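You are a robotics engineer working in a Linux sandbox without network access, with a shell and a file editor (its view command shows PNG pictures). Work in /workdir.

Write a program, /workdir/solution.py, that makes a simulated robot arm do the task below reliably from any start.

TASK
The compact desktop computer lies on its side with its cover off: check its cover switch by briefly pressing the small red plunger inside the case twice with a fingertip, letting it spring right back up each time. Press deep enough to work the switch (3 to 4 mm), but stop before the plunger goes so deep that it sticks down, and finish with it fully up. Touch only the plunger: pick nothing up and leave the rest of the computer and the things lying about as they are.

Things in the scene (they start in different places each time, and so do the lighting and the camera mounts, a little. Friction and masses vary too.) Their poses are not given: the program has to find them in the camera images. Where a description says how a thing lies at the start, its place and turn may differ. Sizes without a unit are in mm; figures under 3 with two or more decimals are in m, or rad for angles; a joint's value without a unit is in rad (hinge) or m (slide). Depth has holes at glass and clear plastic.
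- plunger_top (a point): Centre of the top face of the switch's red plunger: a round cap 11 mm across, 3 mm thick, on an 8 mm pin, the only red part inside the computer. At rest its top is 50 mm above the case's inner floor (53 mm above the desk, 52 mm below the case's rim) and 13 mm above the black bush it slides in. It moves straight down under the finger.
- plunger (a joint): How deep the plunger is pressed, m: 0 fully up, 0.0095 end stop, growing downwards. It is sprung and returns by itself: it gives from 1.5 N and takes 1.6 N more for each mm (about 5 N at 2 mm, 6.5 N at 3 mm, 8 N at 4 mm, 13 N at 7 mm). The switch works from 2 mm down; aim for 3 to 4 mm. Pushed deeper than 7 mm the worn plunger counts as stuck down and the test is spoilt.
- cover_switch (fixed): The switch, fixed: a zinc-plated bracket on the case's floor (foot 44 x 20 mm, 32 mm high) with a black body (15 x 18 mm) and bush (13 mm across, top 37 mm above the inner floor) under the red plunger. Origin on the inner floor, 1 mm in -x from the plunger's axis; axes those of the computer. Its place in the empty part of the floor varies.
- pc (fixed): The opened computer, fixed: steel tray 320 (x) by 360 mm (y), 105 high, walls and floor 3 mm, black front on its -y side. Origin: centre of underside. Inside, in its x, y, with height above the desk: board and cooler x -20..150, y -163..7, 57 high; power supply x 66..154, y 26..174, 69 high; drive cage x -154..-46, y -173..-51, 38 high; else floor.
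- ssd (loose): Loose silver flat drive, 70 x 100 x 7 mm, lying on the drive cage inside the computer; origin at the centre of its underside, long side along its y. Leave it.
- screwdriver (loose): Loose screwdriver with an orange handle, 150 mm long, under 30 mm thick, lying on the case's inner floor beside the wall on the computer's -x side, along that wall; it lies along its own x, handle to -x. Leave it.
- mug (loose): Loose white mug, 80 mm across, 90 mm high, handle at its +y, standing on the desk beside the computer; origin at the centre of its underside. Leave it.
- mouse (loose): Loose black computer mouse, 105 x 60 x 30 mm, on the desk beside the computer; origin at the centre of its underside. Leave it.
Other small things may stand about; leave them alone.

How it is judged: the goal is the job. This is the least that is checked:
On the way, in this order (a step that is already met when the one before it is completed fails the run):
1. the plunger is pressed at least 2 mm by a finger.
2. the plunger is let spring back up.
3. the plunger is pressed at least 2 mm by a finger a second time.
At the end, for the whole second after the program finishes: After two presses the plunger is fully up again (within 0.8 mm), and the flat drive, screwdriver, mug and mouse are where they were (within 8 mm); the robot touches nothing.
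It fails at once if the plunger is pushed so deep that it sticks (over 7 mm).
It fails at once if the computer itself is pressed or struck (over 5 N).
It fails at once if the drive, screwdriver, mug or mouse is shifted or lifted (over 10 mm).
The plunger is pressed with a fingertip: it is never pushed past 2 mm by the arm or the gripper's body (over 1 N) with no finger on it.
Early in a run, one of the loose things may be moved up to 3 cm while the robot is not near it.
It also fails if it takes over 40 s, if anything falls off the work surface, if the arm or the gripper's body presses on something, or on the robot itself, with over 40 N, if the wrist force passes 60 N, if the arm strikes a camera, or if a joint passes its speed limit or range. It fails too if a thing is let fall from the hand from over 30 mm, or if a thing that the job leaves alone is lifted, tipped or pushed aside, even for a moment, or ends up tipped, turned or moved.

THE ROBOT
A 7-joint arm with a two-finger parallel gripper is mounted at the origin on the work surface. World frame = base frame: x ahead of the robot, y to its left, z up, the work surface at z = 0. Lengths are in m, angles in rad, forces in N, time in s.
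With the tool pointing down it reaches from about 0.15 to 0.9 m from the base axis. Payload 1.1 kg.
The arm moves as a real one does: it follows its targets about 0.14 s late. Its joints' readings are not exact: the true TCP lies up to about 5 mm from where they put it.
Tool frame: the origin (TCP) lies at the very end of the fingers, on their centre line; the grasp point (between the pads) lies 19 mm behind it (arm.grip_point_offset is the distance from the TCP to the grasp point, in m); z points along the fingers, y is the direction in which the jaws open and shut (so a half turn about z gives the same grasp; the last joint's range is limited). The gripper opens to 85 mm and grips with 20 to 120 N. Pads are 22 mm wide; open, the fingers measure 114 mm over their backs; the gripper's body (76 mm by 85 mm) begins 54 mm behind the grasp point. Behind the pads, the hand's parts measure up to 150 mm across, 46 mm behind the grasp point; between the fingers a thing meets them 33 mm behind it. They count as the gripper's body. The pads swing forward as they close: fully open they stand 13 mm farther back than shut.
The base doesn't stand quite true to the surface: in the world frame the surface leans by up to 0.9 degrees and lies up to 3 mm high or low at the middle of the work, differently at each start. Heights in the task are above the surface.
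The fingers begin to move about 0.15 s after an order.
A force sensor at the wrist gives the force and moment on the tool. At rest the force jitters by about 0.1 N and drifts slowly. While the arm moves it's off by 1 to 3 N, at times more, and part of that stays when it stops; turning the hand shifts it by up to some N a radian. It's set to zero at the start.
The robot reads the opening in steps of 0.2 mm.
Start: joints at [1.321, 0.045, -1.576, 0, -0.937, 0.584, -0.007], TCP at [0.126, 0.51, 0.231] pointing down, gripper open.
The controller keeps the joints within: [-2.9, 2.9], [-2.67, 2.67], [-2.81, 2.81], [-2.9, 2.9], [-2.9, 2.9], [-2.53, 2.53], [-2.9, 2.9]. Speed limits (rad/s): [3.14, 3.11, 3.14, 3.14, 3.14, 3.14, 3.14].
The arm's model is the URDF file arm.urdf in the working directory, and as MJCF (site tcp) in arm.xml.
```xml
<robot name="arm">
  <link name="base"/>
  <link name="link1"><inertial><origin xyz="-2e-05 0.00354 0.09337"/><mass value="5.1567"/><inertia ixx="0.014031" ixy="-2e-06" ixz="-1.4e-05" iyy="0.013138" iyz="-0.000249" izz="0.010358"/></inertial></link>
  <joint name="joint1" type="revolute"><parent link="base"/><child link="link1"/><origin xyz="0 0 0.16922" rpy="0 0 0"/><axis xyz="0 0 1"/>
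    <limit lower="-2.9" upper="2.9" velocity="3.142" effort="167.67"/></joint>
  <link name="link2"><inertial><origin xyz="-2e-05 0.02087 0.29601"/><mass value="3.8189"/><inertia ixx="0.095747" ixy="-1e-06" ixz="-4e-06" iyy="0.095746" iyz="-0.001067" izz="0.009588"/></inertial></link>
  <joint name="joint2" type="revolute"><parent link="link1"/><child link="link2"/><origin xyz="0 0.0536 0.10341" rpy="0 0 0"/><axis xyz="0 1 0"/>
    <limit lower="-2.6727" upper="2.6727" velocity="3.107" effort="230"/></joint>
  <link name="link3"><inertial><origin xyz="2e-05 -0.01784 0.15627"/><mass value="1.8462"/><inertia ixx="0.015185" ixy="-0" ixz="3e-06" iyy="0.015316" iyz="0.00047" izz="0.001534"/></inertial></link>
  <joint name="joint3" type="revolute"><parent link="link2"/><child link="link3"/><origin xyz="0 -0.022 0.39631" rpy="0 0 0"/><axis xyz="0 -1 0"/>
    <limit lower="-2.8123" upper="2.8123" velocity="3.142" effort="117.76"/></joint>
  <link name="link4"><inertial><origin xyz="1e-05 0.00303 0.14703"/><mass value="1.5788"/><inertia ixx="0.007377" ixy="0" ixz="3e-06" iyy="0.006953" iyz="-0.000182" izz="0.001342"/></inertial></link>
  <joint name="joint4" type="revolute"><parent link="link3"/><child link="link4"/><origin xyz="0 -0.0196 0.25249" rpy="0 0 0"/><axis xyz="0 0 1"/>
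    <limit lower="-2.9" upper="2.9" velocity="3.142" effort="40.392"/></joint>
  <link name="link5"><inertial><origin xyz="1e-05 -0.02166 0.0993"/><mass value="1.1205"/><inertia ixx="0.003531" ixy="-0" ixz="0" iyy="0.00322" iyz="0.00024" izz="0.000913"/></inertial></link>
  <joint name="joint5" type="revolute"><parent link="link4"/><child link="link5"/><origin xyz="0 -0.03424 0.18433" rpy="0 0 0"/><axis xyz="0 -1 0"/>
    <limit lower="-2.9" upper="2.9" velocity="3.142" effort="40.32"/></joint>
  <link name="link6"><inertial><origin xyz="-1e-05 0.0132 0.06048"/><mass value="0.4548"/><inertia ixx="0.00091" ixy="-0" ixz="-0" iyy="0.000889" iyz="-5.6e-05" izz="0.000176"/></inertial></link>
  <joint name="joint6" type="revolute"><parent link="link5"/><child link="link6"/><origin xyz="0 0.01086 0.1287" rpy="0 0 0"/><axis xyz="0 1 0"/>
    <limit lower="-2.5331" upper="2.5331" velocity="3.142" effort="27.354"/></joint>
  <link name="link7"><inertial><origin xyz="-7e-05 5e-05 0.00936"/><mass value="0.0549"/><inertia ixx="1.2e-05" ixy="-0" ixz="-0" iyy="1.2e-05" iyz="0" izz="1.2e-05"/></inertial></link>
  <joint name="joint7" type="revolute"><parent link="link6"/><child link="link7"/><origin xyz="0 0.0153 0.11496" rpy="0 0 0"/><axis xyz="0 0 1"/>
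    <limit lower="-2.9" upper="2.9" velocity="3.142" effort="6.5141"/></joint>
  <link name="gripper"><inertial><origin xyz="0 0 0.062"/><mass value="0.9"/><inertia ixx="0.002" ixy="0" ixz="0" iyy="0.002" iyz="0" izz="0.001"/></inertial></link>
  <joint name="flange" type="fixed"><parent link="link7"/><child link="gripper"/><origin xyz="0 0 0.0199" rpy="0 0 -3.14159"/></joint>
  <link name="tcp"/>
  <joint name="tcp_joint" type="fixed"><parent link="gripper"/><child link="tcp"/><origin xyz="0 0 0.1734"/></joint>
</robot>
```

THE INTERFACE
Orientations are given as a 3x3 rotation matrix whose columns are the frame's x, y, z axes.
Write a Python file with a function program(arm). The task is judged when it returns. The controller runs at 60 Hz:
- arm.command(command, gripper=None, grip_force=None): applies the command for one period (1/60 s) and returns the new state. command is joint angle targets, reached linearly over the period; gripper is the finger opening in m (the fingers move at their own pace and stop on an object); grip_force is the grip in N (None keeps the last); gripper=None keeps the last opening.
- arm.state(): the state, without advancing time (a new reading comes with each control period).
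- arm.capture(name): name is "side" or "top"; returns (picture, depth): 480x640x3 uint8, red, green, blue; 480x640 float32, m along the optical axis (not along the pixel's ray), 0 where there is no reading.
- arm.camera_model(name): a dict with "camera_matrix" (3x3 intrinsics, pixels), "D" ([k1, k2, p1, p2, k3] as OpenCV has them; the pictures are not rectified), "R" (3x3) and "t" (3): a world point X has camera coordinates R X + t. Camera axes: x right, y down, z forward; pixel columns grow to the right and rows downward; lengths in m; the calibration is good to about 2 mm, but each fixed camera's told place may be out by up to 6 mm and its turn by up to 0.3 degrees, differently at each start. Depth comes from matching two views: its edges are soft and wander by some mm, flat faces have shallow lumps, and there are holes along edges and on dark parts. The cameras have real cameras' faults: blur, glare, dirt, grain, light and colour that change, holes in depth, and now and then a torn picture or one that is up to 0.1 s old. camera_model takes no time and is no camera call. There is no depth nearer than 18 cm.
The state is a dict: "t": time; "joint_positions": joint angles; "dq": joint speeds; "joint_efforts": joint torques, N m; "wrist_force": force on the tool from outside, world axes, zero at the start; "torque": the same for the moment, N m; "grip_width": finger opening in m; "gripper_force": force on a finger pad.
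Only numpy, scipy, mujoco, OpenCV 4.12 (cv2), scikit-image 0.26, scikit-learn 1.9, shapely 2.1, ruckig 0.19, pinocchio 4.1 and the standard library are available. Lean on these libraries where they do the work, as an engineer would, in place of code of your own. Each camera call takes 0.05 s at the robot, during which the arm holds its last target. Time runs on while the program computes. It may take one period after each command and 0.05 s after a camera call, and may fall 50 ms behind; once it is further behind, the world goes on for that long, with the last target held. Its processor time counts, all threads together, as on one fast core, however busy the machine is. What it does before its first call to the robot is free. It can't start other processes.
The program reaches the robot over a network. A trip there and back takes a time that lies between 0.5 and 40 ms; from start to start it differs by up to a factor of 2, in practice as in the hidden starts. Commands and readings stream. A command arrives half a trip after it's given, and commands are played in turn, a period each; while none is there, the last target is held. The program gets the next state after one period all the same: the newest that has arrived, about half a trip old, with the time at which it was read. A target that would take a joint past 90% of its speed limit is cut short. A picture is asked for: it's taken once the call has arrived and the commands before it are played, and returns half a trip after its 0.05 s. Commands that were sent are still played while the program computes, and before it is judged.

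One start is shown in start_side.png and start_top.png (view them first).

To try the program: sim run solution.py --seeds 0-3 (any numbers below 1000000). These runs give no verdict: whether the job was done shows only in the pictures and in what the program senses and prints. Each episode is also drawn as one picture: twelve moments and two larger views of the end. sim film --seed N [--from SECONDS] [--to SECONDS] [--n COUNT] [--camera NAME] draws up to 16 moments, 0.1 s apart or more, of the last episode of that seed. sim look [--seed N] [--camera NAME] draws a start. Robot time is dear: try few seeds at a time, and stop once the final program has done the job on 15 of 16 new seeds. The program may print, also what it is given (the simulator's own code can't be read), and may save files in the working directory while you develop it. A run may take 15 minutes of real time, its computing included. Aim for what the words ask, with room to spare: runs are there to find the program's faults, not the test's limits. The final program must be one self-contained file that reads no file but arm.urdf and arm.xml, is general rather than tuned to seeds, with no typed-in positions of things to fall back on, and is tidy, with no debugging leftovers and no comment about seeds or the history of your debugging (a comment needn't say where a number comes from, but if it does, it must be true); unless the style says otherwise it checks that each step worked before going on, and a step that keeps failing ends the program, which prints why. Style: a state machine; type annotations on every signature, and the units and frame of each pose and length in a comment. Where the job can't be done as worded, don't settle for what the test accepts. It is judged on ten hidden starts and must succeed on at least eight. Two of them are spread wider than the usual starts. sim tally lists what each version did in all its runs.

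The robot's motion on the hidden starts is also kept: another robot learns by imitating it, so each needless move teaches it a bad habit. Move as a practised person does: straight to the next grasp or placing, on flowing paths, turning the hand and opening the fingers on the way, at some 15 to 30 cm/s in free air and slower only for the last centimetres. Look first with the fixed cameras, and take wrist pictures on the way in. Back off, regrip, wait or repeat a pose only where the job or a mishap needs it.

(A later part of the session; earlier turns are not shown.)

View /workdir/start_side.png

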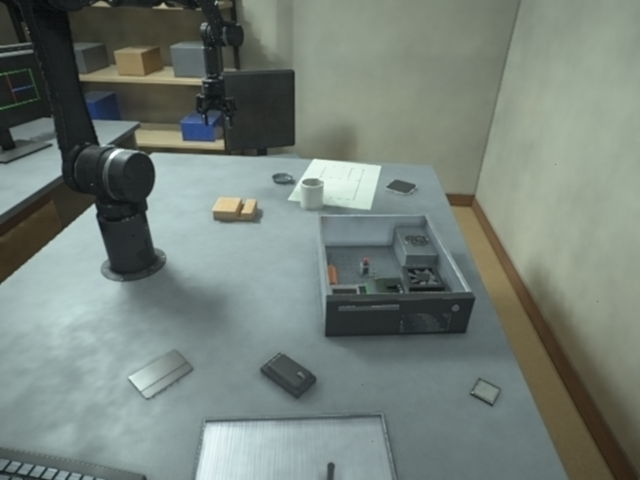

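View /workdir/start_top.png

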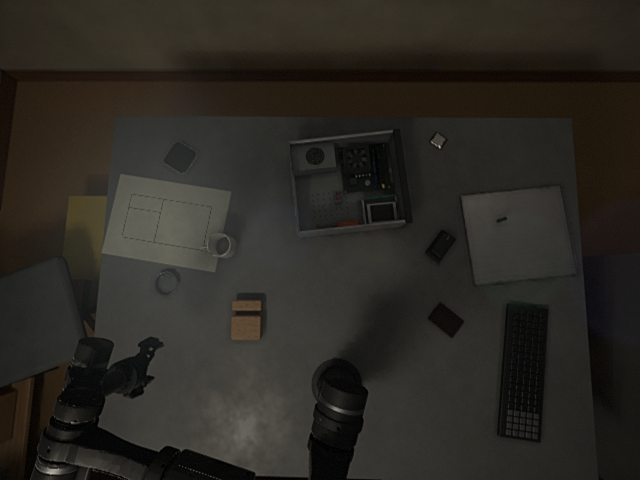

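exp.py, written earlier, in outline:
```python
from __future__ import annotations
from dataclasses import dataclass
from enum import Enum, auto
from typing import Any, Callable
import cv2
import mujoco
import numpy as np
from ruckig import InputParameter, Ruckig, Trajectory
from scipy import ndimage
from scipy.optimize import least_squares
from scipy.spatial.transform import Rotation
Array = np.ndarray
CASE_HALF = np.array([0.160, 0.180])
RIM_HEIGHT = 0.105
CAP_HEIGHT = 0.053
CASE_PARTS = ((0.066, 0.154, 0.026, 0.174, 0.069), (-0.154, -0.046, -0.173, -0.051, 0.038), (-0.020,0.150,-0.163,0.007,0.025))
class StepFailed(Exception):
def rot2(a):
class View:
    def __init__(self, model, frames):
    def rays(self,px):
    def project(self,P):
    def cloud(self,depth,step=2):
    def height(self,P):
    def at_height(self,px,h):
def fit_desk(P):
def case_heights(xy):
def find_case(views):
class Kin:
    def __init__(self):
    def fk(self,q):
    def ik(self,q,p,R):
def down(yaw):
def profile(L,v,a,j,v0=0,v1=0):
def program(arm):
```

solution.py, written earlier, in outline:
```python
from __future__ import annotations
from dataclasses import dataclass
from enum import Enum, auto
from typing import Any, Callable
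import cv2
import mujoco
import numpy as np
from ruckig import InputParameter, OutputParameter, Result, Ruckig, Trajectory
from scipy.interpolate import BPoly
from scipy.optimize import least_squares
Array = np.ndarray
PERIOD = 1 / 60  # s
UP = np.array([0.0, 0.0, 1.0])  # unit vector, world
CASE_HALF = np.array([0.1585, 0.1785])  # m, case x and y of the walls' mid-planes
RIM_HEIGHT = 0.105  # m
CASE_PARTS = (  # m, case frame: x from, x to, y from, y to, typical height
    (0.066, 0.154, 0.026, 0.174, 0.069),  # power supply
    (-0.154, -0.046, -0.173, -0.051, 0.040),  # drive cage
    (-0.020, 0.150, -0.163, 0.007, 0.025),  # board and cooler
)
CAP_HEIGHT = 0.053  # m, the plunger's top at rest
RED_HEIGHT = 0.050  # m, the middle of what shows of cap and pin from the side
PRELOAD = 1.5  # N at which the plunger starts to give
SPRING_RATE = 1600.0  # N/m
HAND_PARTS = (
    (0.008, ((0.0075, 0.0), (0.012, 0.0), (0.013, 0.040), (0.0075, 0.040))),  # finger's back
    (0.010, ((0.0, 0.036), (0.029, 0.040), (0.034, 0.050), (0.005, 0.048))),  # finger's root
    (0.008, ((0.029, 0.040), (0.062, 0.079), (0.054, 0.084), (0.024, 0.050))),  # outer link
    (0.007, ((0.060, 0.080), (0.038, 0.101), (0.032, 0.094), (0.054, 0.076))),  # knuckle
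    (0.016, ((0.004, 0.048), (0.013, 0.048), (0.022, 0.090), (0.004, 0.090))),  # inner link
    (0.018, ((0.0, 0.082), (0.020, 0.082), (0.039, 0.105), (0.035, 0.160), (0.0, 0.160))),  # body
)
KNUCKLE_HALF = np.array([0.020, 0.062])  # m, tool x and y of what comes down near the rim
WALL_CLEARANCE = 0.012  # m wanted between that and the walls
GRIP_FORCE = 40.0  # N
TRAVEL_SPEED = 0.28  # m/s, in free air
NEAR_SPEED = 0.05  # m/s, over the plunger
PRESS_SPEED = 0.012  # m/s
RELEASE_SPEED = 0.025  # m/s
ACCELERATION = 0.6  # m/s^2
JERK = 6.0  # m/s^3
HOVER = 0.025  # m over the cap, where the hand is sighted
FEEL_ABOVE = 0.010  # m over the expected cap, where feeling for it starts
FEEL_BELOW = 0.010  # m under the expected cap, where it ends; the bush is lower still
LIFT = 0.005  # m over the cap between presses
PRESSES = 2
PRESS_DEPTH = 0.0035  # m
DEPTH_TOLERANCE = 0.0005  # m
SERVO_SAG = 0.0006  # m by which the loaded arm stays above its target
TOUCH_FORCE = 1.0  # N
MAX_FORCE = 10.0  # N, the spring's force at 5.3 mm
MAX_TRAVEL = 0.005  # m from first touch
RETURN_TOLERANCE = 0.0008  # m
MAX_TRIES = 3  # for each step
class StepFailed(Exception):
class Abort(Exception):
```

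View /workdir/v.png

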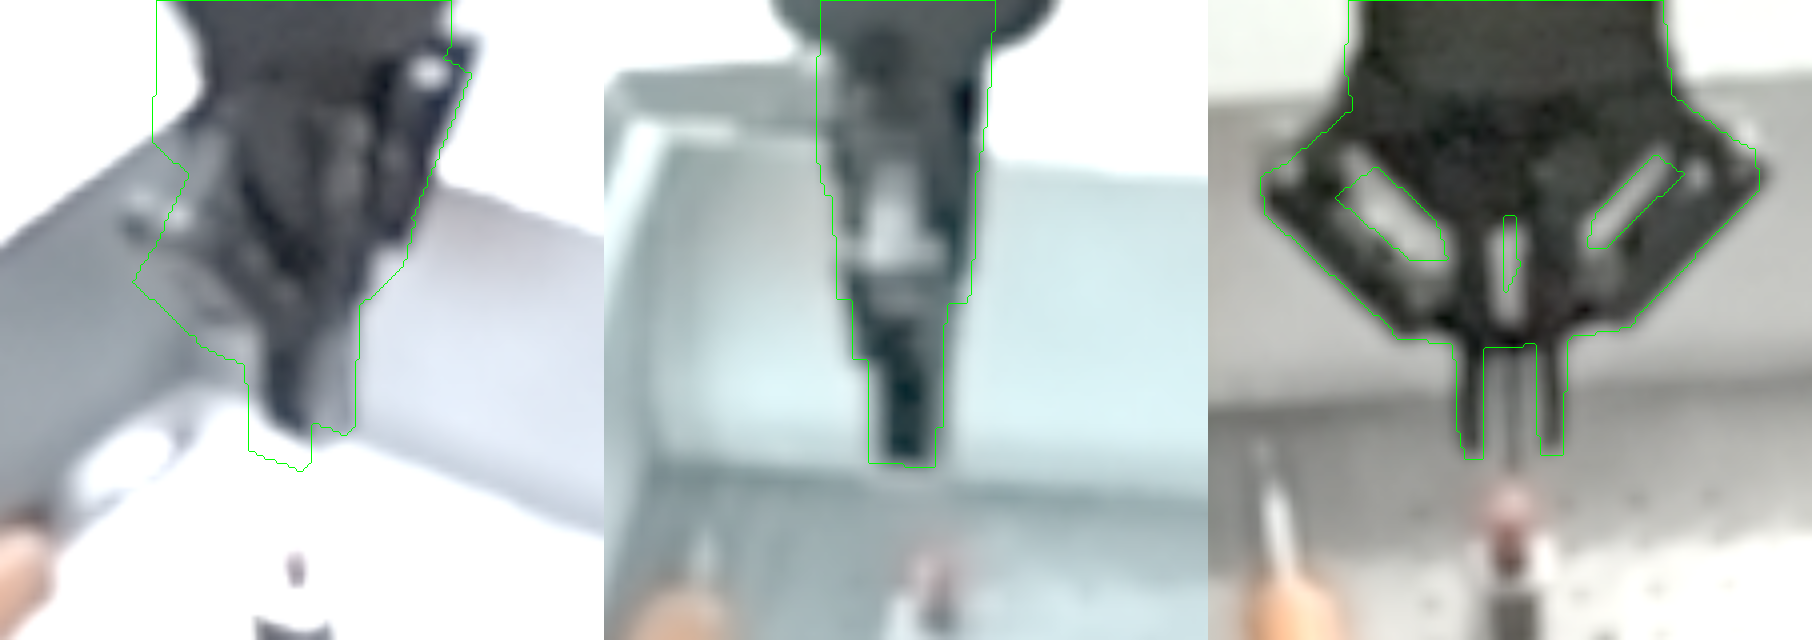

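```bash
cd /workdir; cat > wrap.py <<'E'

_program=program
def program(arm):
    import pickle,hashlib
    D={'log':[],'caps':[],'ev':[]}
    class A:
        def state(s): return arm.state()
        def camera_model(s,n): D[n+'_m']=arm.camera_model(n);return D[n+'_m']
        def capture(s,n): r=arm.capture(n);D['caps'].append((n,r,arm.state()));return r
        def command(s,q,**k): r=arm.command(q,**k);D['log'].append((np.array(q),r));return r
    cv2.setNumThreads(1)
    j=SwitchCheck(A())
    for n in 'look reach sight press release withdraw'.split():
        def w(f=getattr(j,n),n=n):
            r=f();D['ev'].append((n,arm.state()['t'],j.aim.copy()));return r
        setattr(j,n,w)
    try: j.run()
    finally:
        h=hashlib.md5(np.array(D['top_m']['t']).tobytes()).hexdigest()[:6];pickle.dump(D,open(f'data/r{h}.pkl','wb'));print(h)
E
cat > an.py <<'E'
from solution import *
import pickle,glob,os,sys,solution
cv2.setNumThreads(1)
np.set_printoptions(precision=1,suppress=True)
S=[];o=solution.red_spot
def rs(*a): r=o(*a);S.append(round(r[1],3));return r
solution.red_spot=rs
mm=cv2.minMaxLoc;last=[0]
def m2(x): r=mm(x);last[0]=r[1];return r
cv2.minMaxLoc=m2
from exp import Kin
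k=Kin();ims=[];pl=[]
for f in sorted(glob.glob('data/r*.pkl'),key=os.path.getmtime)[-int(sys.argv[1]):]:
    d=pickle.load(open(f,'rb'));S.clear()
    top,side=[View(d[c+'_m'],[x[1] for x in d['caps'][:4] if x[0]==c]) for c in('top','side')]
    c=find_case([top,side]);cap=find_cap_from_top(top,c);sc=Scene(side,cap,find_red_from_side(side,cap),choose_jaw_yaw(side,c,cap,-.24))
    L=d['log'];t=np.array([l[1]['t'] for l in L]);F=np.array([l[1]['wrist_force'] for l in L]);X=np.array([k.fk(l[1]['joint_positions'])[0] for l in L]);C=np.array([k.fk(l[0])[0] for l in L])
    rest=[e[2] for e in d['ev'] if e[0]=='press'];P=rest[0] if rest else d['ev'][-1][2]
    print(f[6:12],'case',c.centre*1e3,round(np.degrees(c.yaw)),'loc',c.to_case(cap[:2])*1e3,S,'top-P',(cap-P)*1e3,'side-P',None if sc.red_from_side is None else (sc.red_from_side+.003*UP-P)*1e3,'P',P*1e3,'rest2',np.array([(r-P)[2]*1e3 for r in rest[1:]]))
    if len(d['caps'])>4:
        _,fr,s=d['caps'][-1];p,R=k.fk(s['joint_positions']);y=np.arctan2(R[1,1],R[0,1])
        try: sh=find_hand(side,fr[0],p,y)
        except StepFailed as e: print(e);sh=np.zeros(3)
        print('      hand %.2f'%last[0],side.axes(p)@sh*1e3,'aim0-P',(aim_point(sc,None)-P)*1e3,'aim-P',(aim_point(sc,sh)-P)*1e3,'turn',round(np.degrees(y)))
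        ax=side.axes(p);first=np.array([-.075,-.05]);r,cc=np.mgrid[:150,:151];g=first+np.stack([cc,r],-1)/1e3
        a=side.sample(fr[0],p+sh+g@ax);a=cv2.resize((255*np.clip(a/200,0,1)**.6).astype(np.uint8)[...,::-1],None,fx=3,fy=3)
        M=cv2.resize(hand_silhouette(ax,y,first,(150,151)),None,fx=3,fy=3)<.5
        cv2.drawContours(a,cv2.findContours(M.astype(np.uint8),cv2.RETR_LIST,1)[0],-1,(0,255,0))
        cv2.drawMarker(a,tuple(((ax@(sc.red_from_side-p-sh)-first)*3e3+1).astype(int).tolist()),(255,0,0),0,8)
        a=a[::-1].copy();cv2.putText(a,f[6:12],(0,15),0,.5,(0,0,255));ims.append(a)
    im=np.full((400,900,3),255,np.uint8);t0=t[-1]-6
    for y in range(-6,16,2): cv2.line(im,(0,280-y*18),(1800,280-y*18),(220,)*3);cv2.putText(im,str(y),(0,280-y*18),0,.4,(0,0,0))
    for y,c in((F[:,2],(0,0,255)),(F[:,0],(0,180,255)),((X-P)[:,2]*1e3,(255,0,0)),((C-P)[:,2]*1e3,(0,0,0)),((X-P)[:,0]*1e3,(0,160,0)),((X-P)[:,1]*1e3,(160,160,0))):
        cv2.polylines(im,[np.c_[(t-t0)*150,280-np.clip(y,-20,20)*18].astype(np.int32)],0,c)
    pl.append(im)
def tile(a,n):
    a=a+[a[0]*0]*(-len(a)%n);return np.vstack([np.hstack(a[i:i+n]) for i in range(0,len(a),n)])
cv2.imwrite('v.png',tile(ims,4));cv2.imwrite('w.png',tile(pl,2))
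E
cat solution.py wrap.py > dev.py; sim run dev.py --seeds 0-5; python an.py 6
```

View /workdir/v.png

View /workdir/w.png

```text
seed 0: ran (19.42 s, 0.09 s of it while the program computed)
  peaks (forces smoothed over 0.04 s; joint_speed as a share of its limit): {'wrist_N': 7.45, 'joint_speed': 0.2}
  printed:
    Press 1: 3.7 mm of travel, 7.0 N.
    Press 2: 3.6 mm of travel, 6.5 N.
    Done: pressed twice, and the plunger is back up.
    014f3d
seed 1: ran (12.42 s, 0.08 s of it while the program computed)
  peaks (forces smoothed over 0.04 s; joint_speed as a share of its limit): {'wrist_N': 7.16, 'joint_speed': 0.25}
  printed:
    Press 1: 3.4 mm of travel, 6.8 N.
    Press 2: 3.4 mm of travel, 7.2 N.
    Done: pressed twice, and the plunger is back up.
    ab956e
seed 2: ran (12.37 s, 0.09 s of it while the program computed)
  peaks (forces smoothed over 0.04 s; joint_speed as a share of its limit): {'wrist_N': 6.97, 'joint_speed': 0.22}
  printed:
    Press 1: 3.3 mm of travel, 6.8 N.
    Press 2: 3.3 mm of travel, 6.6 N.
    Done: pressed twice, and the plunger is back up.
    0ee88a
seed 3: ran (13.67 s, 0.1 s of it while the program computed)
  peaks (forces smoothed over 0.04 s; joint_speed as a share of its limit): {'wrist_N': 7.09, 'joint_speed': 0.26}
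  printed:
    Press 1: 3.4 mm of travel, 6.5 N.
    Press 2: 3.3 mm of travel, 6.7 N.
    Done: pressed twice, and the plunger is back up.
    c11f91
seed 4: ran (11.05 s, 0.07 s of it while the program computed)
  peaks (forces smoothed over 0.04 s; joint_speed as a share of its limit): {'wrist_N': 7.13, 'joint_speed': 0.25}
  printed:
    Press 1: 3.5 mm of travel, 6.6 N.
    Press 2: 3.5 mm of travel, 6.4 N.
    Done: pressed twice, and the plunger is back up.
    af7e13
seed 5: ran (11.35 s, 0.08 s of it while the program computed)
  peaks (forces smoothed over 0.04 s; joint_speed as a share of its limit): {'wrist_N': 7.18, 'joint_speed': 0.28}
  printed:
    Press 1: 3.5 mm of travel, 6.7 N.
    Press 2: 3.4 mm of travel, 6.8 N.
    Done: pressed twice, and the plunger is back up.
    899ca4
seed 0 drawn, picture: /workdir/pics/film_13_0.png
seed 1 drawn, picture: /workdir/pics/film_13_1.png
seed 2 drawn, picture: /workdir/pics/film_13_2.png
seed 3 drawn, picture: /workdir/pics/film_13_3.png
seed 4 drawn, picture: /workdir/pics/film_13_4.png
seed 5 drawn, picture: /workdir/pics/film_13_5.png
6 run
0ee88a case [ 634.9 -134.2] -40 loc [-48.4  75. ] [0.457, 0.03] top-P [3.5 4.9 1.8] side-P [ 2.3  6.  -4.5] P [642.7 -50.5  55.1] rest2 [0.1]
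      hand 0.67 [2. 7.] aim0-P [ 2.9  5.2 -1.8] aim-P [ 0.  -0.  -4.3] turn -5
ab956e case [609.7   5.6] -5 loc [-67.1  66.4] [0.271, 0.186] top-P [-5.6  7.1 -4.3] side-P [ 1.4 -5.7 -4.5] P [554.2  70.5  55.3] rest2 [-0.1]
      hand 0.73 [ 1. -1.] aim0-P [-2.1  2.8 -3.2] aim-P [-0.  -0.  -4.6] turn 2
c11f91 case [ 632.3 -166. ] 3 loc [-70.3  51.6] [0.485, 0.136] top-P [-0.1  0.5 -7.4] side-P [ 1.   3.5 -6.6] P [ 559.2 -119.    53.7] rest2 [-0.1]
      hand 0.76 [1. 1.] aim0-P [ 0.5  1.5 -3.4] aim-P [ 0. -0. -4.] turn -1
014f3d case [720.9  -5.2] -5 loc [-40.2  97. ] [0.388, 0.106] top-P [ 3.7  2.6 -5.3] side-P [-2.2 -1.3 -3.2] P [686.3  92.6  59.6] rest2 [-0.]
      hand 0.79 [-2.  3.] aim0-P [ 0.8  1.3 -5.6] aim-P [ 0.   0.  -6.4] turn -7
899ca4 case [545.6 129.2] 19 loc [-70.7  54.7] [0.394, 0.075] top-P [-2.8  5.1 -3.8] side-P [-3.4 -3.4  2.7] P [463.6 152.3  56.3] rest2 [0.1]
      hand 0.73 [-5.  6.] aim0-P [-3.1  2.3 -2.1] aim-P [ 0.9  0.1 -3.6] turn 5
af7e13 case [625.1  24. ] 9 loc [-51.5  52.2] [0.338, 0.124] top-P [-5.5  2.4 -6. ] side-P [-4.4 -1.  -2.8] P [571.8  65.5  58.4] rest2 [0.]
      hand 0.76 [-5.  3.] aim0-P [-5.   1.3 -5. ] aim-P [ 0.   0.  -5.7] turn 1
```

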